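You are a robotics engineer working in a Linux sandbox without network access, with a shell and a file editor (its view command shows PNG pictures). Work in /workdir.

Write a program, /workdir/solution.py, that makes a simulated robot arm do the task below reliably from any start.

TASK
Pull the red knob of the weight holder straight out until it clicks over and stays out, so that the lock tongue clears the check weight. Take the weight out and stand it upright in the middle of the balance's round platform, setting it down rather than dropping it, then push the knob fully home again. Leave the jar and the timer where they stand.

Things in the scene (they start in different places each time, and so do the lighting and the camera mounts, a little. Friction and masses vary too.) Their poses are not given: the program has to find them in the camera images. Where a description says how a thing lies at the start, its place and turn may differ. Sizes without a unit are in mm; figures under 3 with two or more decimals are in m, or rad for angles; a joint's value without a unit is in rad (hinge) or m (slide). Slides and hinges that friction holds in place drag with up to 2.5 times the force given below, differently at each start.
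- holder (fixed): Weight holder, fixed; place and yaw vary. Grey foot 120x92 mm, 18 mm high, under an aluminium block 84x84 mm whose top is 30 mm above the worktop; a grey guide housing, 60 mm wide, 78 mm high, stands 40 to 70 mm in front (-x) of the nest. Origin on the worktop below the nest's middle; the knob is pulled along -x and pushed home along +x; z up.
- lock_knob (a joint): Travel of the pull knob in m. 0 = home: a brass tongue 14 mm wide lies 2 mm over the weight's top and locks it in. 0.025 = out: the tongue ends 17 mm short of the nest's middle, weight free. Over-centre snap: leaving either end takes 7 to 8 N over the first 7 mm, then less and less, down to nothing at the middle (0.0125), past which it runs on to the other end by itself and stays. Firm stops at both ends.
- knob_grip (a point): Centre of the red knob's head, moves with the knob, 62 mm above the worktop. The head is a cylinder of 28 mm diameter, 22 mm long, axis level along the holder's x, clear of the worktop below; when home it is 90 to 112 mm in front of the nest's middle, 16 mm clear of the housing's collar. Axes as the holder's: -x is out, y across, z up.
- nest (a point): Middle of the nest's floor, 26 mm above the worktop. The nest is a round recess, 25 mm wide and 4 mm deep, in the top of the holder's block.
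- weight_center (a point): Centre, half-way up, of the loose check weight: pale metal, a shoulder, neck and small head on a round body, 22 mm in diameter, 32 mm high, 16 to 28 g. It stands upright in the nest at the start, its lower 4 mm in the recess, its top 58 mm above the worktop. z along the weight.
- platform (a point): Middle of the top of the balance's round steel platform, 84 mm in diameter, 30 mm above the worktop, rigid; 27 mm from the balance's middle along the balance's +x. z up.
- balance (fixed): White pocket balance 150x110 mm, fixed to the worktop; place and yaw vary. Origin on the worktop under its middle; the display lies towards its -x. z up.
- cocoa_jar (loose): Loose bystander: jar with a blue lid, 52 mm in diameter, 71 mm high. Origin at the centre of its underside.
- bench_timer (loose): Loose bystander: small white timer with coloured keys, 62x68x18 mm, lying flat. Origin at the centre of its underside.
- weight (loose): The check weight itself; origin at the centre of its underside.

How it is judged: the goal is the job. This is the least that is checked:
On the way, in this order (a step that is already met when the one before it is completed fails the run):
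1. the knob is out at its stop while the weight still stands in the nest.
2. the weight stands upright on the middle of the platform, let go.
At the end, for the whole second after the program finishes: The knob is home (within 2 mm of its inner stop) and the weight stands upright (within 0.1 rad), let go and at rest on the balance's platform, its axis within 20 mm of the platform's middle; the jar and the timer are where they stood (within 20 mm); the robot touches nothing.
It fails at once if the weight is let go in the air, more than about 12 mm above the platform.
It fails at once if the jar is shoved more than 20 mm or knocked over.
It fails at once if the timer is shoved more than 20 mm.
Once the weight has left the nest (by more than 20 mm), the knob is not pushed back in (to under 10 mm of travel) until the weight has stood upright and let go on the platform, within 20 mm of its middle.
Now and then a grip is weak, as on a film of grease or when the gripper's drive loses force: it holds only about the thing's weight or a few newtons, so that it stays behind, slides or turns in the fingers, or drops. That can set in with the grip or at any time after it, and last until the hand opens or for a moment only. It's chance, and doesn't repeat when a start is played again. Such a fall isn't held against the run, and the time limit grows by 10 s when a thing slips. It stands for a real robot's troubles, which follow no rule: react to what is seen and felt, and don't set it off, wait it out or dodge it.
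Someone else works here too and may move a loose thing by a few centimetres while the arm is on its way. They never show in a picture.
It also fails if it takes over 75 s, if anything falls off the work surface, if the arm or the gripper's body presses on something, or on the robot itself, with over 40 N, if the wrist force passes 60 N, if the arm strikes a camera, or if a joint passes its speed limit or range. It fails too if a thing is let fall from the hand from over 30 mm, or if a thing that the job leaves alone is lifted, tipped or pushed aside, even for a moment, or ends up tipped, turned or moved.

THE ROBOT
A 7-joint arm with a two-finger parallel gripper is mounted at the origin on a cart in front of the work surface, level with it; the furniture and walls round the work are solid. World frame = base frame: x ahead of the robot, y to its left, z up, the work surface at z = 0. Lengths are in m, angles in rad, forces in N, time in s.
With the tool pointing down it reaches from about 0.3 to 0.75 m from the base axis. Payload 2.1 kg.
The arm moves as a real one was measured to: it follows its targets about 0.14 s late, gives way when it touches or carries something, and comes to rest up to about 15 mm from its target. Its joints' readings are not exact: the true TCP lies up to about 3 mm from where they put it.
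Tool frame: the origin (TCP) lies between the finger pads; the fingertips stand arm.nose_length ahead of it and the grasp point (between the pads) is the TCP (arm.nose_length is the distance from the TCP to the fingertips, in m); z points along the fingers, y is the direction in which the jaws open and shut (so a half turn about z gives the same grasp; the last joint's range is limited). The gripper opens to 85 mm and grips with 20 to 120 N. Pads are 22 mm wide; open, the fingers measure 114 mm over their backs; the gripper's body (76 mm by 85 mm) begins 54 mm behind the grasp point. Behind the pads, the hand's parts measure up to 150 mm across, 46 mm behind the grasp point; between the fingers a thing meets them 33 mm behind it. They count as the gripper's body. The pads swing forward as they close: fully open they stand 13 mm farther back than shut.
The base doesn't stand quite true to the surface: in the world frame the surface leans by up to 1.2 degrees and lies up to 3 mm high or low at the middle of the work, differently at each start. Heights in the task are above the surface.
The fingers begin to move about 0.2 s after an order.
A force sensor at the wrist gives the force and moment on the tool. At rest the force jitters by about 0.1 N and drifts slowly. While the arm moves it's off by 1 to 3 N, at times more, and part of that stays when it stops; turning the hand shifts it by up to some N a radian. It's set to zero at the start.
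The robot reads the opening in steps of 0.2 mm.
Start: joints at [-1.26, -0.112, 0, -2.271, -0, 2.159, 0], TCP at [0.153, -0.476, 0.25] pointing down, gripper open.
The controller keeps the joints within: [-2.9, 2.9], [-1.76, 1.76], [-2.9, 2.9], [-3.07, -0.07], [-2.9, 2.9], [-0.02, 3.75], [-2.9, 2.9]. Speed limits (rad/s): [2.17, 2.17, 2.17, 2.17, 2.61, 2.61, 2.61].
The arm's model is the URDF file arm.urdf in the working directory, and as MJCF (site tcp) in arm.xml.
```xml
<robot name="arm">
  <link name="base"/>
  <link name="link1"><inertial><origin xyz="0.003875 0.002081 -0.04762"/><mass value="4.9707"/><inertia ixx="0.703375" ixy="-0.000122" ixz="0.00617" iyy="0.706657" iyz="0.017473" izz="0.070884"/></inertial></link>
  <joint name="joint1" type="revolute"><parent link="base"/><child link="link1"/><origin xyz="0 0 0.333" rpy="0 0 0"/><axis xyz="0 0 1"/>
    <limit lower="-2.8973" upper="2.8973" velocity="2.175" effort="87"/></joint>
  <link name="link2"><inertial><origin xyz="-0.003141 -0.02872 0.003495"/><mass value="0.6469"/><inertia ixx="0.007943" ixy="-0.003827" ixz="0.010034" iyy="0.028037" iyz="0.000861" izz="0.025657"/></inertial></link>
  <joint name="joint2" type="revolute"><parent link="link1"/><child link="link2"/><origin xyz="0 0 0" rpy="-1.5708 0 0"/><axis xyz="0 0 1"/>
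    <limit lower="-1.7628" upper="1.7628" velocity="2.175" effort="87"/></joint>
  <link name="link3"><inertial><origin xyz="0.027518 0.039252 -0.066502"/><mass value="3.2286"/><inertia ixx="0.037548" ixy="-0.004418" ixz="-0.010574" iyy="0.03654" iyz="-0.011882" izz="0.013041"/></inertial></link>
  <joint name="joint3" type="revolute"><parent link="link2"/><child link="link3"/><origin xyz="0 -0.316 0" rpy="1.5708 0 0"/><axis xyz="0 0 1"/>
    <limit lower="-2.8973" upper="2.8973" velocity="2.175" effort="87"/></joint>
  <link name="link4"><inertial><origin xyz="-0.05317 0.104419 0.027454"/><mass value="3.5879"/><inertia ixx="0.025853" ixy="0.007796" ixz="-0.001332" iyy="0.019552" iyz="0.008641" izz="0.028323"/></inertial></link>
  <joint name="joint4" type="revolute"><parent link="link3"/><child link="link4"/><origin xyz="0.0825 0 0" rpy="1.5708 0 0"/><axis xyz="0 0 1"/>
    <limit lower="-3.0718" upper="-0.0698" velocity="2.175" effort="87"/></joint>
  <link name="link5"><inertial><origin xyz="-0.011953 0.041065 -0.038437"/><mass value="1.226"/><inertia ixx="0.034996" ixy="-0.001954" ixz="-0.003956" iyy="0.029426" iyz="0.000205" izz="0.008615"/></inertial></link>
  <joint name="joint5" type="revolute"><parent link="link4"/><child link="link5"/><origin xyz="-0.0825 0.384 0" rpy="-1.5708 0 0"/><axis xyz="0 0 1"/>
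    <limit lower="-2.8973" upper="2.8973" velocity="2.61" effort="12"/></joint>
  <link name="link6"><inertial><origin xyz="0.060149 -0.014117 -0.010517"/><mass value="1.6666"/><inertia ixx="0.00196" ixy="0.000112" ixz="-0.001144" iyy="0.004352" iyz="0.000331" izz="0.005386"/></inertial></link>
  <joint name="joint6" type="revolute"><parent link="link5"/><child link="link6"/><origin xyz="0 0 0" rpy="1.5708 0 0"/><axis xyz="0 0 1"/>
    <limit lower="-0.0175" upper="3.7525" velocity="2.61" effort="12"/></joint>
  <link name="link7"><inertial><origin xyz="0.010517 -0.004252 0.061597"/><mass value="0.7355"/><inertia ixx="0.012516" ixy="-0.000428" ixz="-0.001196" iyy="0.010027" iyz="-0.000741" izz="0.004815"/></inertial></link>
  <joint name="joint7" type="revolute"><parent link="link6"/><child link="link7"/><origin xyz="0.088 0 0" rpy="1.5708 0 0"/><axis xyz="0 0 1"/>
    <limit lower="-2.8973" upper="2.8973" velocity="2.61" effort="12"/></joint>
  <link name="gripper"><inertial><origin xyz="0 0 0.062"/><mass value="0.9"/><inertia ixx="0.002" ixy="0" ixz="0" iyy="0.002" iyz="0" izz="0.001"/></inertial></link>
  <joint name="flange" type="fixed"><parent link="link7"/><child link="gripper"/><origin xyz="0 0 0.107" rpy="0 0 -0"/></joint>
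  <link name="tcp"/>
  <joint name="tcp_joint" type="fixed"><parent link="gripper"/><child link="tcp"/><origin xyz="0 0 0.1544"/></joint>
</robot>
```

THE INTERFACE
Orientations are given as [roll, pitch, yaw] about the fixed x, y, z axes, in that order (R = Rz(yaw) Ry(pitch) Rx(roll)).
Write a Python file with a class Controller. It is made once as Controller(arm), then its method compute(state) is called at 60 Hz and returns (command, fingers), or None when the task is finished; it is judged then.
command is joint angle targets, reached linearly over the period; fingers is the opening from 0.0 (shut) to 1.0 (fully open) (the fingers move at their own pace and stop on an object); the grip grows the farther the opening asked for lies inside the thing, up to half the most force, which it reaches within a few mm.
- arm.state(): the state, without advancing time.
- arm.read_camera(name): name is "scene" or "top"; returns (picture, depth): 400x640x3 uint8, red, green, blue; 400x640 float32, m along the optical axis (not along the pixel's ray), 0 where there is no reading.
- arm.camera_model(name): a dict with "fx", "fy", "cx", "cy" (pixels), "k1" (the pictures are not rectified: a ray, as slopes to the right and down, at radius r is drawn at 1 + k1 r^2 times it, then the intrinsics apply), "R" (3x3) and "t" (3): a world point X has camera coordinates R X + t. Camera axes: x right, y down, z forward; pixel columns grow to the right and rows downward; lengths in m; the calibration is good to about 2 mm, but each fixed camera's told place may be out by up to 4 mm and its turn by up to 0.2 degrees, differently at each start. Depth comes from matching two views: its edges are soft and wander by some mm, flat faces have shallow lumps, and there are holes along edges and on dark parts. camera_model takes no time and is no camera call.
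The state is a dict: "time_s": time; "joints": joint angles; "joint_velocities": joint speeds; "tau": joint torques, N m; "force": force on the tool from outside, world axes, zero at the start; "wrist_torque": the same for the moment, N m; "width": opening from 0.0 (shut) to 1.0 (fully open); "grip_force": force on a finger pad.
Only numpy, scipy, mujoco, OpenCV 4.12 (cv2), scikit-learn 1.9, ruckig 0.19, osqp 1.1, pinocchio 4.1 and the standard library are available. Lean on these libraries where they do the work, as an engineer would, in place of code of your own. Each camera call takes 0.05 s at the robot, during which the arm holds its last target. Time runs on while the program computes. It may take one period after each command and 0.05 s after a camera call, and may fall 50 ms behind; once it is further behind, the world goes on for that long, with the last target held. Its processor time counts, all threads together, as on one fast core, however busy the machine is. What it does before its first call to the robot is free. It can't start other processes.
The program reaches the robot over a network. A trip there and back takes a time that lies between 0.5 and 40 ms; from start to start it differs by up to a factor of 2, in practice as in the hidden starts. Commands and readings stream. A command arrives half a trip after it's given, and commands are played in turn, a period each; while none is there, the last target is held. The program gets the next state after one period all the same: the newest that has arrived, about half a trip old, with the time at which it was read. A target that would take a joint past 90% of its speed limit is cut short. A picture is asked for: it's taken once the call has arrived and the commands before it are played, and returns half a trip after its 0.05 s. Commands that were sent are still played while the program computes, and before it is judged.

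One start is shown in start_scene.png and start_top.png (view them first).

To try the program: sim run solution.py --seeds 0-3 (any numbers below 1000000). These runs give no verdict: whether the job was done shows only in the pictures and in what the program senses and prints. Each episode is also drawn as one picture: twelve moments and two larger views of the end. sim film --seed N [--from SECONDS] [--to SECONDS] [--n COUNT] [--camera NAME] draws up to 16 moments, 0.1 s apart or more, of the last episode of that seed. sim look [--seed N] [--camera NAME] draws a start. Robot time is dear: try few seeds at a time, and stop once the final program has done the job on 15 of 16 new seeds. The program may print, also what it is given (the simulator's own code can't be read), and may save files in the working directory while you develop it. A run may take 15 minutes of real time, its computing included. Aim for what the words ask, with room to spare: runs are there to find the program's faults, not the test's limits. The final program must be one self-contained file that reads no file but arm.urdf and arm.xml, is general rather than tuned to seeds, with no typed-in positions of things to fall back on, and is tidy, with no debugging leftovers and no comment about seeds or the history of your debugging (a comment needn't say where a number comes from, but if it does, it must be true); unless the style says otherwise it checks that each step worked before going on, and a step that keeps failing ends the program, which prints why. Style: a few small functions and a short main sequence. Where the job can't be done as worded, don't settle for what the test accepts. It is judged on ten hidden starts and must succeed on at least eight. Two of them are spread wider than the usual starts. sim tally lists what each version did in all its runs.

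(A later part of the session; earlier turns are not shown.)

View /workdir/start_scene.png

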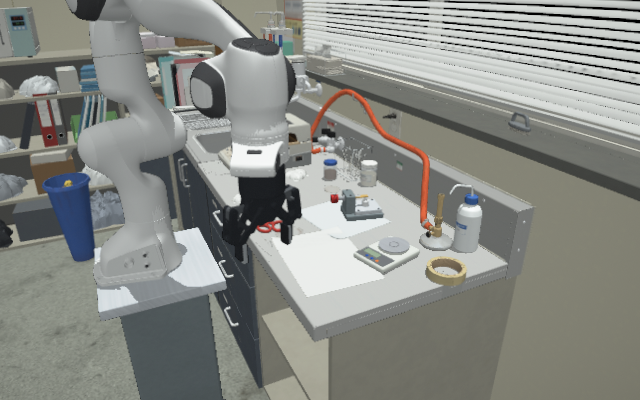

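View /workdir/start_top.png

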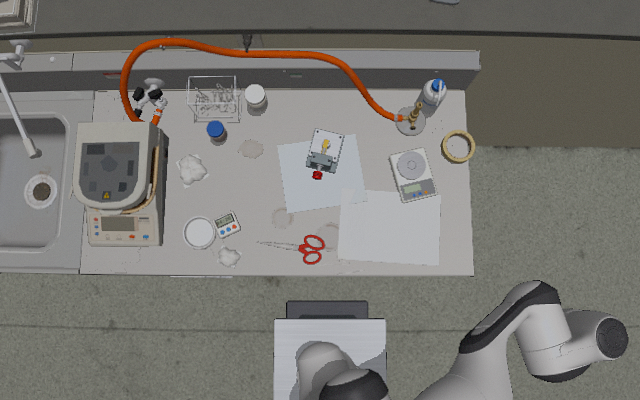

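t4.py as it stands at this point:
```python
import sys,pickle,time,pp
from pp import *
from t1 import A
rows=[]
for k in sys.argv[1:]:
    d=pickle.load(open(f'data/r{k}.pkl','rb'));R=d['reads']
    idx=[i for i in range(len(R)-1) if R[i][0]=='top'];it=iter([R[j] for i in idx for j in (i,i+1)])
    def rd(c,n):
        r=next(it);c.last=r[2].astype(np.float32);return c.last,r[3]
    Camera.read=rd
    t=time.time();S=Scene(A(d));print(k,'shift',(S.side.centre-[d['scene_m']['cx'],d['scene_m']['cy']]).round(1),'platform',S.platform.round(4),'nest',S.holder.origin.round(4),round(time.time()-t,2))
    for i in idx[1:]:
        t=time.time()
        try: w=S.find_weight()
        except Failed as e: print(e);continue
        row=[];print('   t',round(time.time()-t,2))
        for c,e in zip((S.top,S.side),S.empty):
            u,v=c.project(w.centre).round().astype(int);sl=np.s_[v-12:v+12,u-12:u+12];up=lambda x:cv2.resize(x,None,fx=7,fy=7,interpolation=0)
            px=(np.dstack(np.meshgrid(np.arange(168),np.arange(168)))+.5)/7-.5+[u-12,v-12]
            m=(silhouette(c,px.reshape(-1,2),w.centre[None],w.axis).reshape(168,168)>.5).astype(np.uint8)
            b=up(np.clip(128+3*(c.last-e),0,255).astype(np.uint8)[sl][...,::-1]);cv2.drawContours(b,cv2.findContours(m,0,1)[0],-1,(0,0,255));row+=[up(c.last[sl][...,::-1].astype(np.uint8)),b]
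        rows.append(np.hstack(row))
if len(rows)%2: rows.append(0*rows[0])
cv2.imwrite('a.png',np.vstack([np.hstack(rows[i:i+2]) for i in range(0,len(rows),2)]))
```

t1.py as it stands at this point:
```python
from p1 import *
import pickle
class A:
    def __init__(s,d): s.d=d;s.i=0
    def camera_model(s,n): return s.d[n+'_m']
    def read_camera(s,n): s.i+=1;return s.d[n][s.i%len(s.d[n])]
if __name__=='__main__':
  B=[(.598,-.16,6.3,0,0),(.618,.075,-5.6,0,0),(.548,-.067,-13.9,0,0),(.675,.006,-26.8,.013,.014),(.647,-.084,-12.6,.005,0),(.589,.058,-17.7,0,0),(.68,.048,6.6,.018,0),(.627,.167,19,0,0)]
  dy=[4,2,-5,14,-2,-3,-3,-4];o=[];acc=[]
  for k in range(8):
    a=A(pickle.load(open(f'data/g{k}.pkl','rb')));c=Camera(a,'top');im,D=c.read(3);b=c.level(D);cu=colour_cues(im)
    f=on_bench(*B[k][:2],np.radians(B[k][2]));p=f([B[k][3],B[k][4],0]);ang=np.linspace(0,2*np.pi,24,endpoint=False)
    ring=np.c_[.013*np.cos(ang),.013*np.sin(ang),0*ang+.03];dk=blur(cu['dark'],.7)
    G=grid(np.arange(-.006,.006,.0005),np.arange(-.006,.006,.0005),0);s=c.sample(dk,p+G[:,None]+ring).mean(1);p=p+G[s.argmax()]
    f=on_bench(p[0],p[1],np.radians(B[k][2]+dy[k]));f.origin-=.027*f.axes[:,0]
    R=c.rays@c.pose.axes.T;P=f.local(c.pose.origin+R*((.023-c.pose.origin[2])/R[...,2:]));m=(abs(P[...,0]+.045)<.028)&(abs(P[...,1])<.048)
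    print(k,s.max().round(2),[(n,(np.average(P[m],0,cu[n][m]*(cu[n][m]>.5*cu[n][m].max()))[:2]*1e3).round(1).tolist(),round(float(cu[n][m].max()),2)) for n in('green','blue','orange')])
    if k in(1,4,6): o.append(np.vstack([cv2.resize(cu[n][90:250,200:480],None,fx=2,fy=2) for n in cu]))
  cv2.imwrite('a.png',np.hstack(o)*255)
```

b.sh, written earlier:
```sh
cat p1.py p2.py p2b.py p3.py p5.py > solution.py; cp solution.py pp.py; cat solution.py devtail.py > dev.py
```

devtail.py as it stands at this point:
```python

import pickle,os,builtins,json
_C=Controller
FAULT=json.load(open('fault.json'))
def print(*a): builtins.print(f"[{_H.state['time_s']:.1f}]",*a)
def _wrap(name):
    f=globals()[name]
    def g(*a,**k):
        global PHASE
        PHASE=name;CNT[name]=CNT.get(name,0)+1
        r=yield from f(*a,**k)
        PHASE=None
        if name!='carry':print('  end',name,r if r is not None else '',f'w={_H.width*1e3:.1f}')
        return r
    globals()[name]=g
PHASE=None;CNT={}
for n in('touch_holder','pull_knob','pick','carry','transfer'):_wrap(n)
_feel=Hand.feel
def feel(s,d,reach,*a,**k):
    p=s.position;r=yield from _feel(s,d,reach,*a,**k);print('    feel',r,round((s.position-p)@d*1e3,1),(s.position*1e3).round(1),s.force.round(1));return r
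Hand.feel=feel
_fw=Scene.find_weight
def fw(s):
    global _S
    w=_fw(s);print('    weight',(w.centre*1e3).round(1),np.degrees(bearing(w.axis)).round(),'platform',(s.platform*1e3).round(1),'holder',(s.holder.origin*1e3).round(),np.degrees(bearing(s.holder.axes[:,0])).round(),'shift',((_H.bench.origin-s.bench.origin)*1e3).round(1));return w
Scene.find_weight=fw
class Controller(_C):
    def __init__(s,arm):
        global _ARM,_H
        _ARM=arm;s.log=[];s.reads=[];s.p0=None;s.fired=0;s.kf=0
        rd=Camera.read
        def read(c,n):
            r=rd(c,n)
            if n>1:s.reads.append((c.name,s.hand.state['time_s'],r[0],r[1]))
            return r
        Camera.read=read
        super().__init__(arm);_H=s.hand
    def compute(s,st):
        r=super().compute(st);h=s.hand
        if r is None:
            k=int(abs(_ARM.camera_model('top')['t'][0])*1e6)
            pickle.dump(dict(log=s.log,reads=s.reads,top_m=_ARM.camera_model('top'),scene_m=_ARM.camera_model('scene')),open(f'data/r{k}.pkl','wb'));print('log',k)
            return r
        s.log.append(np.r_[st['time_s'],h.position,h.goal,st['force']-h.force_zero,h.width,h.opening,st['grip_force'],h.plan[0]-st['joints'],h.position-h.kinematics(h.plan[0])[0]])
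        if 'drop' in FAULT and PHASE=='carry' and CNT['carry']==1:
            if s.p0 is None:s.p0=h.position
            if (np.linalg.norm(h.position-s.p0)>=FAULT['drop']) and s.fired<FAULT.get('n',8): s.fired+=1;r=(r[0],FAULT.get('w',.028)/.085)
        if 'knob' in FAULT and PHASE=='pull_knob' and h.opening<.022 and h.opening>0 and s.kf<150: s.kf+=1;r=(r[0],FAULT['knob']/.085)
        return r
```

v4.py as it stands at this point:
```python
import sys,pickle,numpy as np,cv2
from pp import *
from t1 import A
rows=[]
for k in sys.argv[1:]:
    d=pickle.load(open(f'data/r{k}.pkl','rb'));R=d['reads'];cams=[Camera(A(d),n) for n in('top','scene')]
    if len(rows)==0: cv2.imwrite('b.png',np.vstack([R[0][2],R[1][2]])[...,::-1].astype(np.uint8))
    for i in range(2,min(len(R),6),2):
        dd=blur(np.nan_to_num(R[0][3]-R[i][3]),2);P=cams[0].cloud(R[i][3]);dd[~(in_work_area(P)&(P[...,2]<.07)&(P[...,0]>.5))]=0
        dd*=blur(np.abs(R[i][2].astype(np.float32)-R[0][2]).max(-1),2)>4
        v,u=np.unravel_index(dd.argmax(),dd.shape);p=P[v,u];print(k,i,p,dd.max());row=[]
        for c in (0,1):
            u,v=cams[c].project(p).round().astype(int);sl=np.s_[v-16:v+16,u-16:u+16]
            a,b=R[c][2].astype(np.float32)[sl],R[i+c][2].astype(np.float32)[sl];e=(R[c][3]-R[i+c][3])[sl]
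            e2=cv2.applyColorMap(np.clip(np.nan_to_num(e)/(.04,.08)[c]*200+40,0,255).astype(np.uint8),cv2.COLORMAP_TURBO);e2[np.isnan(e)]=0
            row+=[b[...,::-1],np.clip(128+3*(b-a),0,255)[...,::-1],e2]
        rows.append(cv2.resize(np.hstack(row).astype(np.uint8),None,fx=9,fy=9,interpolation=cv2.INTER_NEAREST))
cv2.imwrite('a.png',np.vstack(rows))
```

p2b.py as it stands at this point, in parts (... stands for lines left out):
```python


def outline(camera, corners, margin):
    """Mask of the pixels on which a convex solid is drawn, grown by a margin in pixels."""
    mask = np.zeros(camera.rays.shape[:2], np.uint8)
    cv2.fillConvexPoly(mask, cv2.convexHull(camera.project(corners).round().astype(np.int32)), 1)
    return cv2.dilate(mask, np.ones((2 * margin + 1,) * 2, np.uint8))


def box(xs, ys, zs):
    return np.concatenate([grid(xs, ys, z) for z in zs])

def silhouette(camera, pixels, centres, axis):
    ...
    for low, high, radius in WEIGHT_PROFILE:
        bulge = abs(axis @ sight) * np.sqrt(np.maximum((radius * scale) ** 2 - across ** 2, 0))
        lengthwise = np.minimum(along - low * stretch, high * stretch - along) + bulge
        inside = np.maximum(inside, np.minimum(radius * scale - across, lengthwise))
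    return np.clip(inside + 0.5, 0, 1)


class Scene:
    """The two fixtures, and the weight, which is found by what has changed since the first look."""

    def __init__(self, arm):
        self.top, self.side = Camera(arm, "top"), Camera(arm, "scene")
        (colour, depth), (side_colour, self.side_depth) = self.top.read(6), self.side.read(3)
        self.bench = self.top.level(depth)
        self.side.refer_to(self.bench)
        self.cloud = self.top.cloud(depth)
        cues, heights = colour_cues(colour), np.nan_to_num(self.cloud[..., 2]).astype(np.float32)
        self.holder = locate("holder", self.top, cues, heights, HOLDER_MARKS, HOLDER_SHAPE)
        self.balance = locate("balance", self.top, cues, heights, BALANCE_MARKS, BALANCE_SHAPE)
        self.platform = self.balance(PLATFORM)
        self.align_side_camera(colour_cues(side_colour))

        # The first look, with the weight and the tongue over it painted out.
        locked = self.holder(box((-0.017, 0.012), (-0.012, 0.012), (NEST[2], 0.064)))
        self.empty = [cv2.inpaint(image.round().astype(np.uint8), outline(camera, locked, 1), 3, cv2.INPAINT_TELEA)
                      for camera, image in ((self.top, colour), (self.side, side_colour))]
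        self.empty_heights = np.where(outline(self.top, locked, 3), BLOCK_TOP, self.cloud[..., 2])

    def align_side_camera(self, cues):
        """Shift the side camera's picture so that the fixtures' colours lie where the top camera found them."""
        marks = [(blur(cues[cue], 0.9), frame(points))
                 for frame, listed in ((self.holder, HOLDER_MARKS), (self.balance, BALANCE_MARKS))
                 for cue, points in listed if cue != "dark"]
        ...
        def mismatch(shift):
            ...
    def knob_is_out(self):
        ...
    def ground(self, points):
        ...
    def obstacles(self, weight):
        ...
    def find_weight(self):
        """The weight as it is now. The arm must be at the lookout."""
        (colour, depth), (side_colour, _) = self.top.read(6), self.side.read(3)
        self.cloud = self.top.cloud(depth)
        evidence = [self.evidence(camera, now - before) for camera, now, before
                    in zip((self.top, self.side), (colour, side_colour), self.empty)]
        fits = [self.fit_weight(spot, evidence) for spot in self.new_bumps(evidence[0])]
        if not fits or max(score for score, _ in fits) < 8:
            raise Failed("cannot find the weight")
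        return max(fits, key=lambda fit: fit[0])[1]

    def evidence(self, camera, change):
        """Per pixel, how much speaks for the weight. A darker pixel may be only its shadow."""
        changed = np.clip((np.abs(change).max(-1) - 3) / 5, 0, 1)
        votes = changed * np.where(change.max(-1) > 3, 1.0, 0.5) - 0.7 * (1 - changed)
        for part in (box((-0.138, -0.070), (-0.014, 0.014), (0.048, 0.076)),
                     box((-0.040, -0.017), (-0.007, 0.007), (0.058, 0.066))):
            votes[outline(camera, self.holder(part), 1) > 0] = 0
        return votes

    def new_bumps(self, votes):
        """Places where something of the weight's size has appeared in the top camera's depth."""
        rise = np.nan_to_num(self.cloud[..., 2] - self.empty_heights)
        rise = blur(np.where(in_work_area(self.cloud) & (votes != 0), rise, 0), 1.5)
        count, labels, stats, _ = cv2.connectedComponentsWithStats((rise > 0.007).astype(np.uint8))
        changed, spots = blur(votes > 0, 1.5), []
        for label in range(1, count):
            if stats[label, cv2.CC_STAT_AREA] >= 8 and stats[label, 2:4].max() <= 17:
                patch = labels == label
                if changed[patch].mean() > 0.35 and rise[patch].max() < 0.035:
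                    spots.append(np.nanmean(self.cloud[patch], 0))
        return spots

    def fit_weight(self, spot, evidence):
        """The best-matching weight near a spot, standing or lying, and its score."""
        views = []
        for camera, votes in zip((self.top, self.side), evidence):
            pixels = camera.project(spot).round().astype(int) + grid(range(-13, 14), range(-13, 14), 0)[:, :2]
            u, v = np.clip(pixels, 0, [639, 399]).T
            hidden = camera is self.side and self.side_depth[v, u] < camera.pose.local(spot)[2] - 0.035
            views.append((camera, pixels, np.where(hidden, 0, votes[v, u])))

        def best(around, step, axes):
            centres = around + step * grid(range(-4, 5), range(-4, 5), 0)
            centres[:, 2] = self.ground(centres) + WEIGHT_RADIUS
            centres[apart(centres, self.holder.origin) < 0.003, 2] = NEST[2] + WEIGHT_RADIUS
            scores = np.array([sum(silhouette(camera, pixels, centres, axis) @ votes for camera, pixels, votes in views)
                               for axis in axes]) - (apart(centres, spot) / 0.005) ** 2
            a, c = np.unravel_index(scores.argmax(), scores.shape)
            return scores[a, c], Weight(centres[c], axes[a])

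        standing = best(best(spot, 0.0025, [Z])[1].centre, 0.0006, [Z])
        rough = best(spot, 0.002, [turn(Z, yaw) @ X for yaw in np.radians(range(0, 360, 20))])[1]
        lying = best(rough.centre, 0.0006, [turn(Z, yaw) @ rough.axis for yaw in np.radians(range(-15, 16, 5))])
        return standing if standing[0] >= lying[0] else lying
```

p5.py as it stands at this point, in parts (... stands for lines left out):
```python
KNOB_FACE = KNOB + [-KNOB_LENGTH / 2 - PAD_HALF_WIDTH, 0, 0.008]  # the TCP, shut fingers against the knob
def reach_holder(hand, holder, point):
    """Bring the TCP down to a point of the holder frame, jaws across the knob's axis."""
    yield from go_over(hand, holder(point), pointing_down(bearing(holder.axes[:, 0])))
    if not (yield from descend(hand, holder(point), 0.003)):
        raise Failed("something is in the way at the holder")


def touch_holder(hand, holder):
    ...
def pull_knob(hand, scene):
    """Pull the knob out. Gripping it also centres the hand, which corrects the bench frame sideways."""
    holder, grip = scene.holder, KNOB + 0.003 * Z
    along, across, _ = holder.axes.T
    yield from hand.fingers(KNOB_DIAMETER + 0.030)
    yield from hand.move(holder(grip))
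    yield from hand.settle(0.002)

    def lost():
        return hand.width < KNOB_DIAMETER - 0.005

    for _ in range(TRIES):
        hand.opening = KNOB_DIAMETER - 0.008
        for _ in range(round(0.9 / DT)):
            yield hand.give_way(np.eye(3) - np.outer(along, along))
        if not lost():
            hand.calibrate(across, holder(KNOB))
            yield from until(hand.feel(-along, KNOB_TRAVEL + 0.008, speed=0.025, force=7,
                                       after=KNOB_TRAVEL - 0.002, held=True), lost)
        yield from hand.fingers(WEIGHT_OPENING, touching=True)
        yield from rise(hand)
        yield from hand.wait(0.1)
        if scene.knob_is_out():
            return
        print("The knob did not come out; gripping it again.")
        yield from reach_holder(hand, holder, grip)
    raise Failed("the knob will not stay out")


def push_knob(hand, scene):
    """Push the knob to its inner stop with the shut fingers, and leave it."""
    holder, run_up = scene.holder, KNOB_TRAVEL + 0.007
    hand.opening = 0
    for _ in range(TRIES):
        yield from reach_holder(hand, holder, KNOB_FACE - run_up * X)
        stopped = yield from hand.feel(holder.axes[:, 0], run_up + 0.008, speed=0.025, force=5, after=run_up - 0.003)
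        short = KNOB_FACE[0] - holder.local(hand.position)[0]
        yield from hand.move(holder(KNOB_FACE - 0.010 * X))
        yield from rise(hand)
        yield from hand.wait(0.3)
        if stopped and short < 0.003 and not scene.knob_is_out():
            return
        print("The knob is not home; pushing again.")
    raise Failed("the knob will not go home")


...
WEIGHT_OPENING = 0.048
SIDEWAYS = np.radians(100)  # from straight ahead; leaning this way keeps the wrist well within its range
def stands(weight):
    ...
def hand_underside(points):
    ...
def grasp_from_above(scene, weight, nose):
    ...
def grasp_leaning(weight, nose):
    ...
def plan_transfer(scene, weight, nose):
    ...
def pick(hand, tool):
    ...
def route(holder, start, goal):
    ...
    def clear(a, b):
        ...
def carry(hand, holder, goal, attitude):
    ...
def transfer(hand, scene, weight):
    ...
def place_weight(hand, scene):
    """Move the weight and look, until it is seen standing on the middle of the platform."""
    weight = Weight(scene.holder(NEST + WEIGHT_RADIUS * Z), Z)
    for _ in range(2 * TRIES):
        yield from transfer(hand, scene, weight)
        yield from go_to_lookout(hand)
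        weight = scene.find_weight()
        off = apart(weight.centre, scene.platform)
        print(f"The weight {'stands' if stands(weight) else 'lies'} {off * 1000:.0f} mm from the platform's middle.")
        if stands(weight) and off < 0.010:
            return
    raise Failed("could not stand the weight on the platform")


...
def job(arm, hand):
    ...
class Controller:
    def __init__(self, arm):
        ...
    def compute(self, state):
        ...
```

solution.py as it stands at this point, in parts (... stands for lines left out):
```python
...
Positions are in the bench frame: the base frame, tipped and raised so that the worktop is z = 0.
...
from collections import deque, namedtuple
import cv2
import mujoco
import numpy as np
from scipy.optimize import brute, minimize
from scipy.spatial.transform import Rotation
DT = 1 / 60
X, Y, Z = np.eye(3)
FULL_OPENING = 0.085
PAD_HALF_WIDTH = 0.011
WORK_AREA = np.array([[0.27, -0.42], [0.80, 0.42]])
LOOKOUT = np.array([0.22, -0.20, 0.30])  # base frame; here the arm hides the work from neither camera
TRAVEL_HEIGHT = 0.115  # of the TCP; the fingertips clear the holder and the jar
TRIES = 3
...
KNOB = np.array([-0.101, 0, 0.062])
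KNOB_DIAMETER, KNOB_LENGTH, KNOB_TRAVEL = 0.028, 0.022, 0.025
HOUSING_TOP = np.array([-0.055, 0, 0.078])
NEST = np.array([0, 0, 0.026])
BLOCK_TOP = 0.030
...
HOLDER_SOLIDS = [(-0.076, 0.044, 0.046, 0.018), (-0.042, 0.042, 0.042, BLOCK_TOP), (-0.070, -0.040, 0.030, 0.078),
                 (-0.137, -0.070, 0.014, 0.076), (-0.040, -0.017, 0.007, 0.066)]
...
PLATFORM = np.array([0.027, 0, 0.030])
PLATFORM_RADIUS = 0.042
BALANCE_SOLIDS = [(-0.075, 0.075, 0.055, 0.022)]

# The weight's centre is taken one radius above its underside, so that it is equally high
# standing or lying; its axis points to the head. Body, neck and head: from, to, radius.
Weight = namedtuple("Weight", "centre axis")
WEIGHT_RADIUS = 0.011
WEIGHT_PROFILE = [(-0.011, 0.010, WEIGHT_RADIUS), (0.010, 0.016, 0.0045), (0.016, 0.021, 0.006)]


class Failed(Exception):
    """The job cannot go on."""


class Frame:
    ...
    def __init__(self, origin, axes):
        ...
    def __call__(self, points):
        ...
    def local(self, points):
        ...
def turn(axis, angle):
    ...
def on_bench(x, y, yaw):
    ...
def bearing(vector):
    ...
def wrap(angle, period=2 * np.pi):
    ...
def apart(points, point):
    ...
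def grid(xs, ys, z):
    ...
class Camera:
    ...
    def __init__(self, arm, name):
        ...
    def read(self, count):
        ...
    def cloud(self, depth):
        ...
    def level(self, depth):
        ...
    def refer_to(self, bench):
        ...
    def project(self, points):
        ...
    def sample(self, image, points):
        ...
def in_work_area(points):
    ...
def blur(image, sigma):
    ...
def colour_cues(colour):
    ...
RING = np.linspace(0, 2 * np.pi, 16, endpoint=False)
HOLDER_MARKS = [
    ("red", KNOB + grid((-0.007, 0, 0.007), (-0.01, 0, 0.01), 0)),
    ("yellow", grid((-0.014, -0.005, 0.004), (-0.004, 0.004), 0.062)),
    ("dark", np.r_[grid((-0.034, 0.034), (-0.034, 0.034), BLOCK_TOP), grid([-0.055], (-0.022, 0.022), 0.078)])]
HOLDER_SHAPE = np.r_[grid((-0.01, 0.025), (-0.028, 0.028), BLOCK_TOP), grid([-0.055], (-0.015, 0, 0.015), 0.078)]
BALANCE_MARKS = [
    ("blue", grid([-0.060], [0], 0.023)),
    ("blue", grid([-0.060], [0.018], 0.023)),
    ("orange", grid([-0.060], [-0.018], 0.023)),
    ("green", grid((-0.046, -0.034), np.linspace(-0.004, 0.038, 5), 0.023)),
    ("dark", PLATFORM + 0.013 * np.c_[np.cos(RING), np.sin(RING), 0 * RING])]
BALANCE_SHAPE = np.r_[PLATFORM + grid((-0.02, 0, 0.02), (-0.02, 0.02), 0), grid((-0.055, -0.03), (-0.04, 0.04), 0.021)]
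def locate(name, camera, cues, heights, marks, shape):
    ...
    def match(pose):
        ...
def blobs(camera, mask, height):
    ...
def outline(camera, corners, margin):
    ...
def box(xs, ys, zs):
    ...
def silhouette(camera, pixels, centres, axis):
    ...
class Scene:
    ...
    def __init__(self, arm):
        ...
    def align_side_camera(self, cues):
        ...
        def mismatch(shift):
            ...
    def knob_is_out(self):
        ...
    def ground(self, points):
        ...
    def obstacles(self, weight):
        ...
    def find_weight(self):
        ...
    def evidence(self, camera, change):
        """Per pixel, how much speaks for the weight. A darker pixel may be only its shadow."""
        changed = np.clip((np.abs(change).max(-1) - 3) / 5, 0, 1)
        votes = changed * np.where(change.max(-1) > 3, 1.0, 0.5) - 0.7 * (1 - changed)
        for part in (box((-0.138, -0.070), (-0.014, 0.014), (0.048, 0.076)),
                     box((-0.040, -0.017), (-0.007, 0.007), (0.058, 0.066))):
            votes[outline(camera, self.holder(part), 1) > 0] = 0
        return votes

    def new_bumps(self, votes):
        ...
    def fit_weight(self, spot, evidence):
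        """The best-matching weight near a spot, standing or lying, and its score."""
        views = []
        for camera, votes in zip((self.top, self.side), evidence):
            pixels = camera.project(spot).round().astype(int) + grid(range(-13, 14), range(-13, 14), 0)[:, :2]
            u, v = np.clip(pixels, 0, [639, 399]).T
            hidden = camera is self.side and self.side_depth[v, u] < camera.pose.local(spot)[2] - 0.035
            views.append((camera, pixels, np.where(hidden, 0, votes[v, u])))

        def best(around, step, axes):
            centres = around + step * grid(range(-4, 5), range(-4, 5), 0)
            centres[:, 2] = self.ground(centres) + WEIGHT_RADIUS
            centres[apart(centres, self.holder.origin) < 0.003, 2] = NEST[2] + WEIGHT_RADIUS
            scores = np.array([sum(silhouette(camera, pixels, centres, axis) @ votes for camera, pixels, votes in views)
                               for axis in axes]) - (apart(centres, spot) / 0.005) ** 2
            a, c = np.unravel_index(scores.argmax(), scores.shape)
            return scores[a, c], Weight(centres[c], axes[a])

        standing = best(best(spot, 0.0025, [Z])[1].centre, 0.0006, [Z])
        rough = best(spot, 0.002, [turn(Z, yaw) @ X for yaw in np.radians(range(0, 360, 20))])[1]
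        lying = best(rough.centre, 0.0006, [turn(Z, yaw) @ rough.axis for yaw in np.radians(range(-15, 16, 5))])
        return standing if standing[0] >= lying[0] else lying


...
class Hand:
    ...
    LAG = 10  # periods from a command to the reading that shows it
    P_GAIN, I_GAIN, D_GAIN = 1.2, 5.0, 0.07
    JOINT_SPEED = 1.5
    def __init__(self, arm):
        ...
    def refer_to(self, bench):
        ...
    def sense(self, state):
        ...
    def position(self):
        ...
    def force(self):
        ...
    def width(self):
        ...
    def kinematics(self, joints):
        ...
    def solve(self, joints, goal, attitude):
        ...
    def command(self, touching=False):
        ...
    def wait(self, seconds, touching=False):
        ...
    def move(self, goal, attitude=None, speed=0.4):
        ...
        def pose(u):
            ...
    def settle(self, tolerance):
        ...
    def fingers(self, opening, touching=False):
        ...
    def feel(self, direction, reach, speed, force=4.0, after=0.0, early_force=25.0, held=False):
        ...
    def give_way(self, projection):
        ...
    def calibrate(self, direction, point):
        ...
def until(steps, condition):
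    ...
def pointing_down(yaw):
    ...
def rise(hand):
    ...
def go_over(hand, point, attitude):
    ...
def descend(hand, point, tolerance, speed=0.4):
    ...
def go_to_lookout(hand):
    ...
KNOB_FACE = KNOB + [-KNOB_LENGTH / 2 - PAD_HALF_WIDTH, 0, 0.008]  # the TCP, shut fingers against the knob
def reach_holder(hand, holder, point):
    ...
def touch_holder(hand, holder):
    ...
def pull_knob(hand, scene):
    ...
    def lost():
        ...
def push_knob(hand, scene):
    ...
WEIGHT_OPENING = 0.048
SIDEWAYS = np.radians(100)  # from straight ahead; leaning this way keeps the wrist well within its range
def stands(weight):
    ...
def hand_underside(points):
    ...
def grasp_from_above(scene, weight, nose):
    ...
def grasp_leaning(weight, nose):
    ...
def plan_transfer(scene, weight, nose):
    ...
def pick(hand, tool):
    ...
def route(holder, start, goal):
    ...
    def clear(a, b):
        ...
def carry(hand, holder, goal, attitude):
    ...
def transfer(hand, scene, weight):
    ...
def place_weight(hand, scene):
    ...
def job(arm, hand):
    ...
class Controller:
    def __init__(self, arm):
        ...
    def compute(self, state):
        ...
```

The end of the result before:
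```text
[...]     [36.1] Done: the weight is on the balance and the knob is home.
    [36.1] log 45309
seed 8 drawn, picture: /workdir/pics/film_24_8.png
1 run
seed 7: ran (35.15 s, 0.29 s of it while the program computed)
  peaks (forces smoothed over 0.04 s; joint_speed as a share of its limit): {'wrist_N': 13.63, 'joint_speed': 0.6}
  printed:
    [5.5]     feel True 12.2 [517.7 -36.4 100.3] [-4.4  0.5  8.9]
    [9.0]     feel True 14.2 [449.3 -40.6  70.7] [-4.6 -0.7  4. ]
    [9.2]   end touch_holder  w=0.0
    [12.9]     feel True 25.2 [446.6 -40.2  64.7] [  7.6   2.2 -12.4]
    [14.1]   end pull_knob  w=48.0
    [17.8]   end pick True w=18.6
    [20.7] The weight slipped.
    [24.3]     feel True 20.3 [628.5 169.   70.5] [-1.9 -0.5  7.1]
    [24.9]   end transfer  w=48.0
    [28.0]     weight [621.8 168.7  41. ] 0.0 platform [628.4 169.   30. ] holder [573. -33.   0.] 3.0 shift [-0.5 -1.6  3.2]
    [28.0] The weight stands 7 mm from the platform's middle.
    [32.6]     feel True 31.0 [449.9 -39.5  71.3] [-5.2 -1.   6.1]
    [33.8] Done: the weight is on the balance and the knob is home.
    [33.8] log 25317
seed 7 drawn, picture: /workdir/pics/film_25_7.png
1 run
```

```bash
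cd /workdir; python3 - <<'E'
s=open('devtail.py').read()
s=s.replace("        if 'knob' in FAULT","        if 'drop' in FAULT and PHASE=='carry' and CNT['carry']==2 and CNT['transfer']==1 and s.f2<25: s.f2+=1;r=(r[0],.02/.085)\n        if 'knob' in FAULT").replace("s.kf=0","s.kf=0;s.f2=0")
open('devtail.py','w').write(s)
E
sh b.sh
echo '{"drop":0.0,"n":50}' > fault.json; sim run dev.py --seeds 1,6 | grep -v feel; echo '{"drop":0.024,"n":25}' > fault.json; sim run dev.py --seeds 9| grep -v feel;  echo '{"drop":0.075,"n":25}' > fault.json; sim run dev.py --seeds 7| grep -v feel
```

```text
seed 1: ran (44.89 s, 0.43 s of it while the program computed)
  peaks (forces smoothed over 0.04 s; joint_speed as a share of its limit): {'wrist_N': 13.16, 'joint_speed': 0.64}
  printed:
    [9.4]   end touch_holder  w=-0.0
    [14.2]   end pull_knob  w=48.0
    [17.9]   end pick True w=18.6
    [19.0] The weight slipped.
    [20.1] The weight slipped.
    [20.4]   end transfer  w=0.0
    [22.8]     weight [ 520.1 -250.6   37. ] 180.0 platform [618.2  77.2  30. ] holder [ 521. -252.    0.] 33.0 shift [ 4.  -7.4 -2.4]
    [22.8] The weight lies 342 mm from the platform's middle.
    [27.8]   end pick True w=18.6
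    [34.1]   end transfer  w=48.0
    [37.2]     weight [616.6  72.9  41. ] 0.0 platform [618.2  77.2  30. ] holder [ 521. -252.    0.] 33.0 shift [ 4.  -7.4 -2.4]
    [37.2] The weight stands 5 mm from the platform's middle.
    [43.5] Done: the weight is on the balance and the knob is home.
    [43.5] log 42860
seed 6: ran (44.07 s, 0.43 s of it while the program computed)
  peaks (forces smoothed over 0.04 s; joint_speed as a share of its limit): {'wrist_N': 13.02, 'joint_speed': 0.62}
  printed:
    [9.9]   end touch_holder  w=0.0
    [14.9]   end pull_knob  w=48.0
    [18.6]   end pick True w=18.6
    [19.7] The weight slipped.
    [20.8] The weight slipped.
    [21.1]   end transfer  w=0.0
    [23.6]     weight [ 550.7 -138.7   41. ] 0.0 platform [698.6  47.4  30. ] holder [ 551. -142.    0.] -17.0 shift [ 0.9 -0.5 -6.7]
    [23.6] The weight stands 238 mm from the platform's middle.
    [28.6]   end pick True w=18.4
    [33.8]   end transfer  w=48.0
    [37.0]     weight [696.1  45.8  41. ] 0.0 platform [698.6  47.4  30. ] holder [ 551. -142.    0.] -17.0 shift [ 0.9 -0.5 -6.7]
    [37.0] The weight stands 3 mm from the platform's middle.
    [42.7] Done: the weight is on the balance and the knob is home.
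    [42.7] log 20418
seed 1 drawn, picture: /workdir/pics/film_27_1.png
seed 6 drawn, picture: /workdir/pics/film_27_6.png
2 run
seed 9: ran (62.91 s, 0.48 s of it while the program computed)
  peaks (forces smoothed over 0.04 s; joint_speed as a share of its limit): {'wrist_N': 9.7, 'joint_speed': 0.65}
  printed:
    [9.6]   end touch_holder  w=-0.0
    [14.9]   end pull_knob  w=48.0
    [18.6]   end pick True w=18.6
    [20.6] The weight slipped.
    [20.9]   end transfer  w=0.0
    [24.0]     weight [667.   60.1  11. ] 120.0 platform [656.4 209.2  30. ] holder [697. -28.   0.] 33.0 shift [-2.2 -2.2 -3.4]
    [24.0] The weight lies 149 mm from the platform's middle.
    [29.5]   end pick True w=19.0
    [34.5]   end transfer  w=48.0
    [37.8]     weight [657.6 207.   41. ] 120.0 platform [656.4 209.2  30. ] holder [697. -28.   0.] 33.0 shift [-2.2 -2.2 -3.4]
    [37.8] The weight lies 2 mm from the platform's middle.
    [46.8]   end pick True w=18.4
    [52.2]   end transfer  w=48.0
    [55.5]     weight [654.8 208.3  41. ] 0.0 platform [656.4 209.2  30. ] holder [697. -28.   0.] 33.0 shift [-2.2 -2.2 -3.4]
    [55.5] The weight stands 2 mm from the platform's middle.
    [61.5] Done: the weight is on the balance and the knob is home.
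    [61.5] log 50815
seed 9 drawn, picture: /workdir/pics/film_28_9.png
1 run
seed 7: ran (43.96 s, 0.38 s of it while the program computed)
  peaks (forces smoothed over 0.04 s; joint_speed as a share of its limit): {'wrist_N': 13.29, 'joint_speed': 0.62}
  printed:
    [9.1]   end touch_holder  w=0.0
    [14.1]   end pull_knob  w=48.0
    [17.7]   end pick True w=18.6
    [20.1] The weight slipped.
    [20.4]   end transfer  w=0.0
    [23.5]     weight [618.2  61.6  11. ] 0.0 platform [628.4 169.   30. ] holder [573. -33.   0.] 4.0 shift [-0.6 -1.4  3.4]
    [23.5] The weight stands 108 mm from the platform's middle.
    [28.9]   end pick True w=19.0
    [33.6]   end transfer  w=48.0
    [36.8]     weight [629.6 168.9  41. ] 0.0 platform [628.4 169.   30. ] holder [573. -33.   0.] 4.0 shift [-0.6 -1.4  3.4]
    [36.8] The weight stands 1 mm from the platform's middle.
    [42.6] Done: the weight is on the balance and the knob is home.
    [42.6] log 25317
seed 7 drawn, picture: /workdir/pics/film_29_7.png
1 run
```

```bash
cd /workdir; cp pp.py /tmp/pp.bak; sed -i "s/^        return standing if standing\[0\]/        print('   fit', spot.round(3), round(standing[0],1), round(lying[0],1))\n&/" pp.py; python3 t4.py 42860 20418 50815 25317 46774 55605 45309 48519 51109
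```

View /workdir/a.png

```text
42860 shift [2.2 1.2] platform [0.6182 0.0772 0.03  ] nest [ 0.5208 -0.2517  0.    ] 0.26
   fit [ 0.52  -0.253  0.042] 50.0 57.7
   t 0.14
   fit [0.622 0.075 0.042] 86.2 70.0
   t 0.14
20418 shift [0.  1.2] platform [0.6986 0.0474 0.03  ] nest [ 0.5507 -0.1417  0.    ] 0.24
   fit [ 0.553 -0.144  0.044] 54.3 46.4
   t 0.13
   fit [0.7   0.048 0.044] 43.8 34.6
   t 0.13
50815 shift [-2.  0.] platform [0.6564 0.2092 0.03  ] nest [ 0.6969 -0.0278  0.    ] 0.23
   fit [0.668 0.062 0.016] 49.8 69.2
   t 0.13
   fit [0.657 0.204 0.04 ] 59.8 72.8
   t 0.13
   fit [0.659 0.206 0.042] 62.5 58.4
   t 0.13
25317 shift [-0.6  0. ] platform [0.6284 0.169  0.03  ] nest [ 0.5726 -0.0325  0.    ] 0.2
   fit [0.619 0.066 0.015] 44.9 32.1
   t 0.13
   fit [0.632 0.171 0.045] 73.2 62.7
   t 0.13
46774 shift [ 0.  -1.5] platform [ 0.6518 -0.087   0.03  ] nest [0.6117 0.1306 0.    ] 0.23
   fit [0.69  0.016 0.008] 68.4 78.5
   t 0.13
   fit [ 0.657 -0.084  0.043] 82.5 100.9
   t 0.13
   fit [ 0.657 -0.085  0.044] 85.9 69.4
   t 0.14
55605 shift [-1.7  1.2] platform [ 0.5525 -0.0699  0.03  ] nest [0.5356 0.2064 0.    ] 0.24
   fit [0.541 0.057 0.013] 39.4 55.3
   t 0.14
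   fit [ 0.552 -0.072  0.038] 68.2 86.3
   t 0.14
   fit [ 0.554 -0.074  0.039] 79.2 79.0
   t 0.14
45309 shift [ 1.1 -0. ] platform [ 0.6278 -0.1366  0.03  ] nest [0.5532 0.1963 0.    ] 0.25
   fit [ 0.629 -0.141  0.045] 81.1 65.0
   t 0.13
48519 shift [-0.7  0.8] platform [0.6942 0.0123 0.03  ] nest [ 0.5361 -0.2839  0.    ] 0.24
   fit [0.691 0.011 0.042] 85.6 70.3
   t 0.14
51109 shift [-0.7 -1.5] platform [ 0.5984 -0.1578  0.03  ] nest [0.5731 0.2305 0.    ] 0.23
   fit [ 0.598 -0.157  0.043] 81.4 76.0
   t 0.14
```

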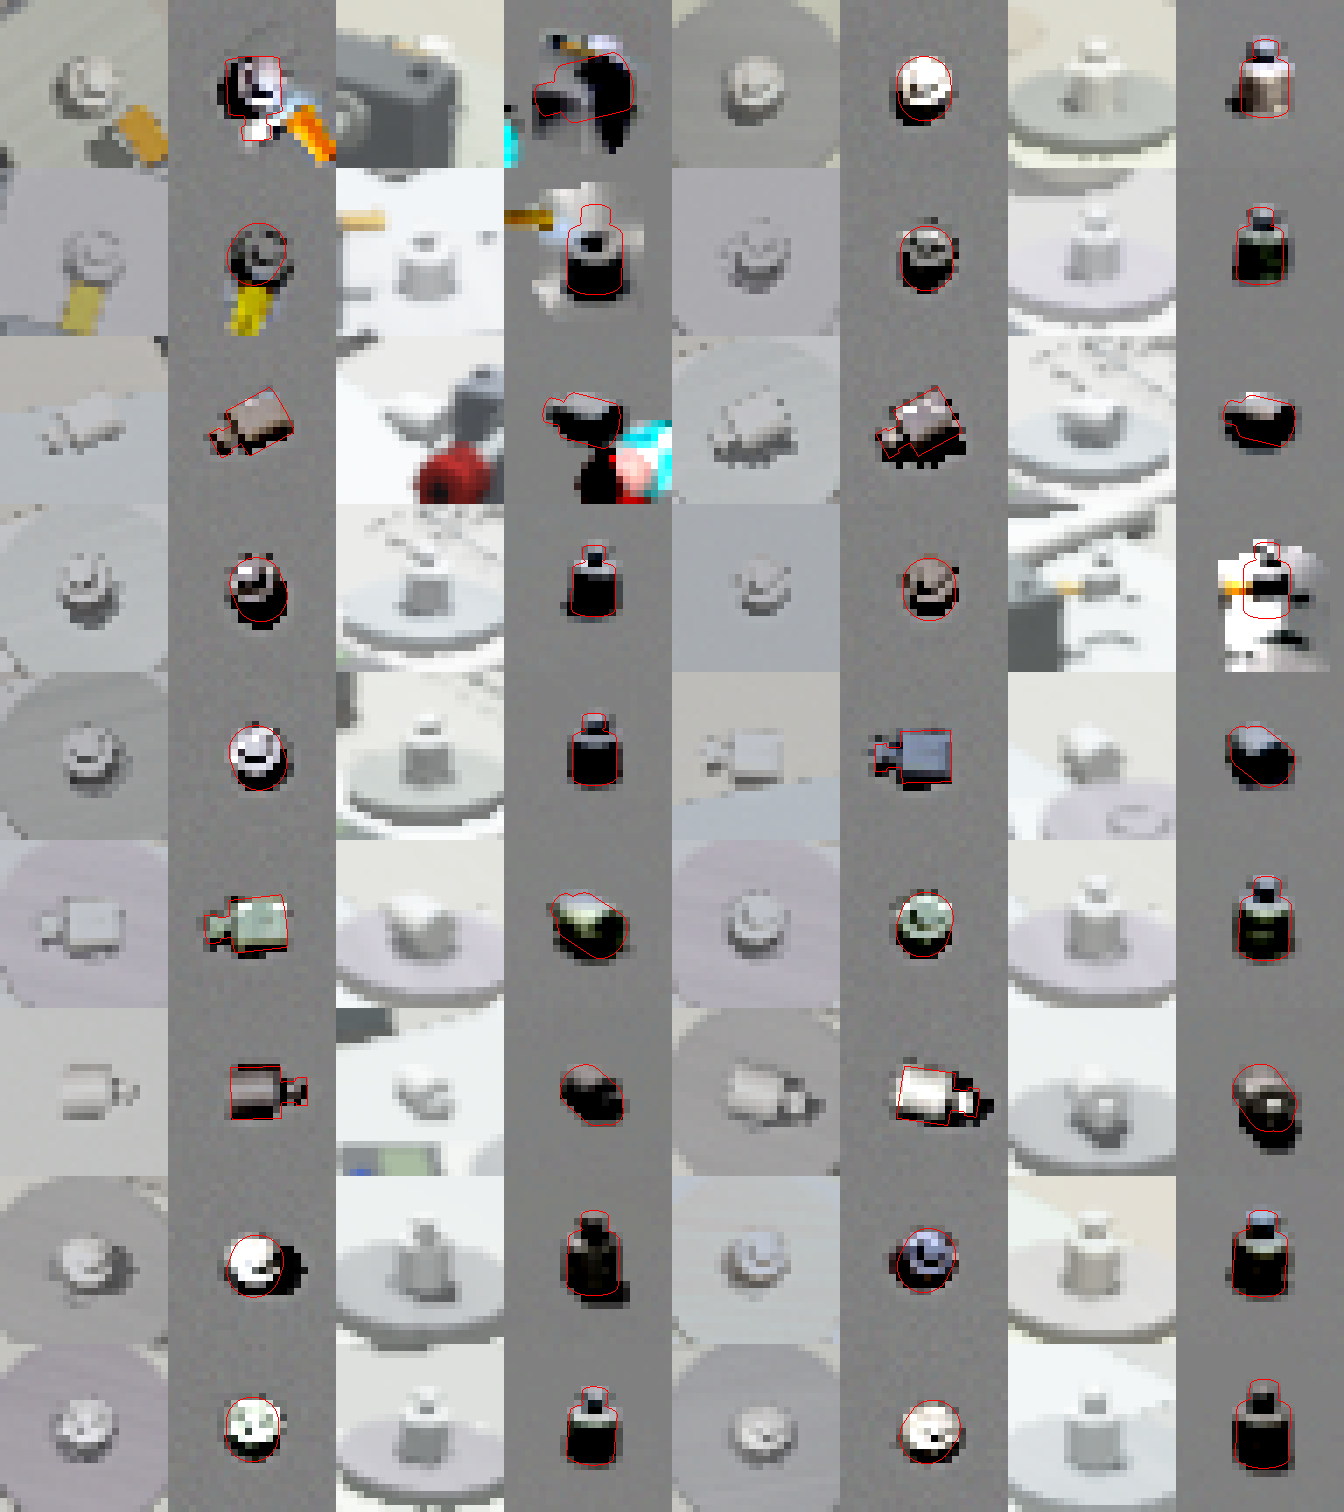

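```bash
cd /workdir; cat > t5.py <<'E'
import pickle,itertools,glob,pp
from pp import *
from t1 import A
src=open('solution.py').read()
lab={'42860':'-S','20418':'-S','50815':'LLS','25317':'SS','46774':'LLS','55605':'LLS','45309':'S','48519':'S','51109':'S'}
src=src.replace("np.where(change.max(-1) > 3, 1.0, 0.5) - 0.7 *","np.where(change.max(-1) > 3, 1.0, PR[camera is self.side]) - PR[2] *").replace("        return standing if standing[0]","        OUT.append(standing[0]-lying[0])\n        return standing if standing[0]").replace("(-0.011, 0.010, WEIGHT_RADIUS), (0.010, 0.016, 0.0045)","(-0.011, 0.011, WEIGHT_RADIUS), (0.011, 0.016, 0.0045)")
G={};exec(src,G);cases=[]
for k,l in lab.items():
    d=pickle.load(open(f'data/r{k}.pkl','rb'));R=d['reads'];it=[iter(R[:2])]
    G['Camera'].read=lambda c,n:next(G['it'])[2:4]
    G['it']=iter(R);S=G['Scene'](A(d))
    cases+=[(S,R[2+2*i:4+2*i],c) for i,c in enumerate(l) if c!='-']
print('  '.join(c[2] for c in cases))
for PR in itertools.product((0.1,.3,.5),(.5,1),(.7,1.5)):
    G['PR']=PR;G['OUT']=o=[]
    for S,r,c in cases: G['it']=iter(r);S.find_weight()
    o=np.array(o);s=np.array([c[2]=='S' for c in cases]);print(PR,'S',np.sort(o[s]).round()[:5],'L',np.sort(o[~s]).round()[::-1])
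E
python3 t5.py
```

```text
S  S  L  L  S  S  S  L  L  S  L  L  S  S  S  S
(0.1, 0.5, 0.7) S [ 3.  6.  8. 11. 13.] L [ -9. -12. -12. -15. -16. -18.]
(0.1, 0.5, 1.5) S [ 3.  8. 16. 18. 24.] L [-14. -16. -19. -22. -23. -24.]
(0.1, 1, 0.7) S [ 8.  8.  9. 11. 14.] L [-12. -16. -16. -18. -19. -19.]
(0.1, 1, 1.5) S [ 8. 11. 18. 19. 25.] L [-17. -19. -23. -24. -25. -27.]
(0.3, 0.5, 0.7) S [ 2.  5.  7. 10. 12.] L [-10. -13. -13. -18. -18. -19.]
(0.3, 0.5, 1.5) S [ 1.  8. 15. 18. 23.] L [-16. -16. -21. -24. -24. -25.]
(0.3, 1, 0.7) S [ 6.  8.  8. 11. 13.] L [-13. -16. -17. -18. -20. -21.]
(0.3, 1, 1.5) S [ 7. 11. 16. 19. 25.] L [-18. -19. -24. -24. -26. -29.]
(0.5, 0.5, 0.7) S [-0.  5.  5. 10. 11.] L [-12. -13. -15. -19. -19. -20.]
(0.5, 0.5, 1.5) S [ 0.  7. 13. 18. 22.] L [-16. -17. -23. -25. -25. -28.]
(0.5, 1, 0.7) S [ 4.  6.  8. 10. 13.] L [-15. -16. -19. -19. -22. -24.]
(0.5, 1, 1.5) S [ 6. 11. 15. 19. 24.] L [-19. -20. -25. -26. -28. -31.]
```

```bash
cd /workdir; python3 - <<'E'
def sub(f,*pairs):
    s=open(f).read()
    for a,b in pairs:
        assert a in s,a
        s=s.replace(a,b)
    open(f,'w').write(s)
sub('p1.py',("(-0.011, 0.010, WEIGHT_RADIUS), (0.010, 0.016, 0.0045)","(-0.011, 0.011, WEIGHT_RADIUS), (0.011, 0.016, 0.0045)"))
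sub('p2b.py',('''        # The first look, with the weight and the tongue over it painted out.
        locked = self.holder(box((-0.017, 0.012), (-0.012, 0.012), (NEST[2], 0.064)))
        self.empty = [cv2.inpaint(image.round().astype(np.uint8), outline(camera, locked, 1), 3, cv2.INPAINT_TELEA)
                      for camera, image in ((self.top, colour), (self.side, side_colour))]
        self.empty_heights = np.where(outline(self.top, locked, 3), BLOCK_TOP, self.cloud[..., 2])
''','''        self.nested = Weight(self.holder(NEST + WEIGHT_RADIUS * Z), Z)

        # The first look as background. The weight and the tongue over it are painted out of the top view;
        # what they hide from the side is unknown, and the parts that move with the knob are ignored.
        locked = self.holder(box((-0.017, 0.012), (-0.012, 0.012), (NEST[2], 0.064)))
        moving = [self.holder(box((-0.138, -0.070), (-0.014, 0.014), (0.048, 0.076))),
                  self.holder(box((-0.040, -0.017), (-0.007, 0.007), (0.058, 0.066)))]
        self.top_empty = cv2.inpaint(colour.round().astype(np.uint8), outline(self.top, [locked], 1), 3,
                                     cv2.INPAINT_TELEA)
        self.empty_heights = np.where(outline(self.top, [locked], 3), BLOCK_TOP, self.cloud[..., 2])
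        self.side_empty = side_colour
        self.top_ignored, self.side_ignored = outline(self.top, moving, 1), outline(self.side, moving + [locked], 1)
'''),
("self.align_side_camera(colour_cues(side_colour))\n\n        self.nested","self.align_side_camera(colour_cues(side_colour))\n        self.nested"),
('''def outline(camera, corners, margin):
    """Mask of the pixels on which a convex solid is drawn, grown by a margin in pixels."""
    mask = np.zeros(camera.rays.shape[:2], np.uint8)
    cv2.fillConvexPoly(mask, cv2.convexHull(camera.project(corners).round().astype(np.int32)), 1)
''','''def outline(camera, solids, margin):
    """Mask of the pixels on which convex solids are drawn, grown by a margin in pixels."""
    mask = np.zeros(camera.rays.shape[:2], np.uint8)
    for corners in solids:
        cv2.fillConvexPoly(mask, cv2.convexHull(camera.project(corners).round().astype(np.int32)), 1)
'''),
('''        evidence = [self.evidence(camera, now - before) for camera, now, before
                    in zip((self.top, self.side), (colour, side_colour), self.empty)]
''','''        evidence = [votes_for_change(colour - self.top_empty, self.top_ignored, darker=0.3),
                    votes_for_change(side_colour - self.side_empty, self.side_ignored, darker=1.0)]
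'''),
('''        if not fits or max(score for score, _ in fits) < 8:
            raise Failed("cannot find the weight")
        return max(fits, key=lambda fit: fit[0])[1]
''','''        if not fits:
            raise Failed("cannot find the weight")
        weight = max(fits, key=lambda fit: fit[0])[1]
        return self.nested if apart(weight.centre, self.nested.centre) < 0.005 else weight
'''),
('''            centres[apart(centres, self.holder.origin) < 0.003, 2] = NEST[2] + WEIGHT_RADIUS
''',''),
('''        return standing if standing[0] >= lying[0] else lying''','''        return standing if standing[0] + 5 > lying[0] else lying  # a shadow can pass for a lying weight's head'''),
('''class Scene:''','''def votes_for_change(change, ignored, darker):
    """Per pixel, how much speaks for a new thing there; `darker` weighs what may be only its shadow."""
    changed = np.clip((np.abs(change).max(-1) - 3) / 5, 0, 1)
    return np.where(ignored, 0, changed * np.where(change.max(-1) > 3, 1.0, darker) - 1.5 * (1 - changed))


class Scene:'''))
s=open('p2b.py').read();a=s.index("    def evidence(");b=s.index("    def new_bumps");s=s[:a]+s[b:]
s=s.replace("changed, spots = blur(votes > 0, 1.5), []","changed, spots = blur(votes > -0.75, 1.5), []")
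open('p2b.py','w').write(s)
sub('p5.py',("weight = Weight(scene.holder(NEST + WEIGHT_RADIUS * Z), Z)","weight = scene.nested"),
('''    yield from go_over(hand, holder(point), pointing_down(bearing(holder.axes[:, 0])))
    if not (yield from descend(hand, holder(point), 0.003)):
        raise Failed("something is in the way at the holder")
''','''    for _ in range(TRIES):
        yield from go_over(hand, holder(point), pointing_down(bearing(holder.axes[:, 0])))
        if (yield from descend(hand, holder(point), 0.003)):
            return
    raise Failed("something is in the way at the holder")
'''),
('''    for _ in range(TRIES):
        hand.opening = KNOB_D''','''    def centre():
        if not lost() and hand.width < KNOB_DIAMETER + 0.001:
            hand.calibrate(across, holder(KNOB))

    for _ in range(TRIES):
        hand.opening = KNOB_D'''),
('''        if not lost():
            hand.calibrate(across, holder(KNOB))
            yield from until(hand.feel(-along, KNOB_TRAVEL + 0.008, speed=0.025, force=7,
                                       after=KNOB_TRAVEL - 0.002, held=True), lost)
''','''        centre()
        yield from until(hand.feel(-along, KNOB_TRAVEL + 0.008, speed=0.025, force=7,
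                                   after=KNOB_TRAVEL - 0.002, held=True), lost)
        centre()
'''))
E
sh b.sh; sed -i "s/^        return standing if standing\[0\]/        print('   fit', spot.round(3), round(standing[0],1), round(lying[0],1))\n&/" pp.py; sed -i 's/S.empty/(S.top_empty,S.side_empty)/' t4.py;  python3 t4.py 42860 20418 50815 25317 46774 55605 45309 48519 51109 | grep fit
python3 - <<'E'
import pickle,glob,numpy as np
for f in sorted(glob.glob('data/r*.pkl')):
    L=np.array(pickle.load(open(f,'rb'))['log']);F=(L[1:,7:10]+L[:-1,7:10])/2;v=np.diff(L[:,4:7],axis=0)*60;sp=np.linalg.norm(v,axis=1);o=[]
    for s in (.02,.012):
        m=abs(sp-s)<1e-5;e=np.flatnonzero(np.diff(np.r_[0,m,0]))
        for a,b in e.reshape(-1,2):
            if b-a>25: r=-(F[a:b]*v[a:b]).sum(1)/s;o.append((s,round(float(r[:-16].max()),1)))
    print(f,o)
E
sim tally | tail -20
```

```text
   fit [ 0.52  -0.253  0.042] 34.4 40.5
   fit [0.622 0.075 0.042] 91.4 61.4
   fit [ 0.553 -0.144  0.044] -12.3 -16.7
   fit [0.7   0.048 0.044] 42.9 24.1
   fit [0.668 0.062 0.016] 37.4 66.5
   fit [0.657 0.204 0.04 ] 60.3 79.2
   fit [0.659 0.206 0.042] 74.0 57.6
   fit [0.619 0.066 0.015] 16.0 -7.3
   fit [0.632 0.171 0.045] 89.1 64.6
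   fit [0.69  0.016 0.008] 70.9 89.4
   fit [ 0.657 -0.084  0.043] 90.2 116.7
   fit [ 0.657 -0.085  0.044] 107.1 78.7
   fit [0.541 0.057 0.013] 34.1 58.3
   fit [ 0.552 -0.072  0.038] 75.5 99.7
   fit [ 0.554 -0.074  0.039] 106.2 99.3
   fit [ 0.629 -0.141  0.045] 99.4 72.7
   fit [0.691 0.011 0.042] 104.4 78.7
   fit [ 0.598 -0.157  0.043] 101.3 90.5
data/r20418.pkl [(0.02, 0.9), (0.02, 0.2), (0.012, 4.4)]
data/r25317.pkl [(0.02, 0.8), (0.02, 1.2), (0.012, 0.4)]
data/r42860.pkl [(0.02, 0.8), (0.02, 0.6), (0.012, 0.8)]
data/r45309.pkl [(0.02, 0.3), (0.02, 0.5), (0.012, 2.9)]
data/r46774.pkl [(0.02, 0.8), (0.02, 0.5), (0.012, 0.9), (0.012, 0.0)]
data/r47146.pkl [(0.02, 9.5)]
data/r48519.pkl [(0.02, 0.1), (0.02, 0.4), (0.012, 2.7)]
data/r50815.pkl [(0.02, 0.2), (0.02, 0.3), (0.012, 0.4), (0.012, 0.5)]
data/r51109.pkl [(0.02, 0.9), (0.02, 0.8), (0.012, 0.8)]
data/r55605.pkl [(0.02, 0.7), (0.02, 0.7), (0.012, 0.4), (0.012, 0.8)]
version 1, grab.py: 8 runs, on seeds 0-7; peak wrist force 0 N, highest fall 0 mm, largest shift of a thing to be left alone 0 mm
version 2, ident.py: 1 runs, on seeds 0; peak wrist force 12 N, highest fall 0 mm, largest shift of a thing to be left alone 0 mm
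version 3, dev.py: 1 runs, on seeds 1; peak wrist force 0 N, highest fall 0 mm, largest shift of a thing to be left alone 0 mm
version 4, dev.py: 1 runs, on seeds 1; peak wrist force 20 N, highest fall 0 mm, largest shift of a thing to be left alone 0 mm
version 5, dev.py: 3 runs, on seeds 0,4,6; peak wrist force 13 N, highest fall 18 mm, largest shift of a thing to be left alone 0 mm
version 6, dev.py: 2 runs, on seeds 2,5; peak wrist force 19 N, highest fall 0 mm, largest shift of a thing to be left alone 0 mm
version 7, dev.py: 6 runs, on seeds 0-4,7; peak wrist force 14 N, highest fall 24 mm, largest shift of a thing to be left alone 0 mm
version 8, dev.py: 3 runs, on seeds 1,7-8; peak wrist force 14 N, highest fall 13 mm, largest shift of a thing to be left alone 0 mm
version 9, dev.py: 4 runs, on seeds 1,6-7,9; peak wrist force 13 N, highest fall 14 mm, largest shift of a thing to be left alone 0 mm
The program as it stands hasn't run.
```

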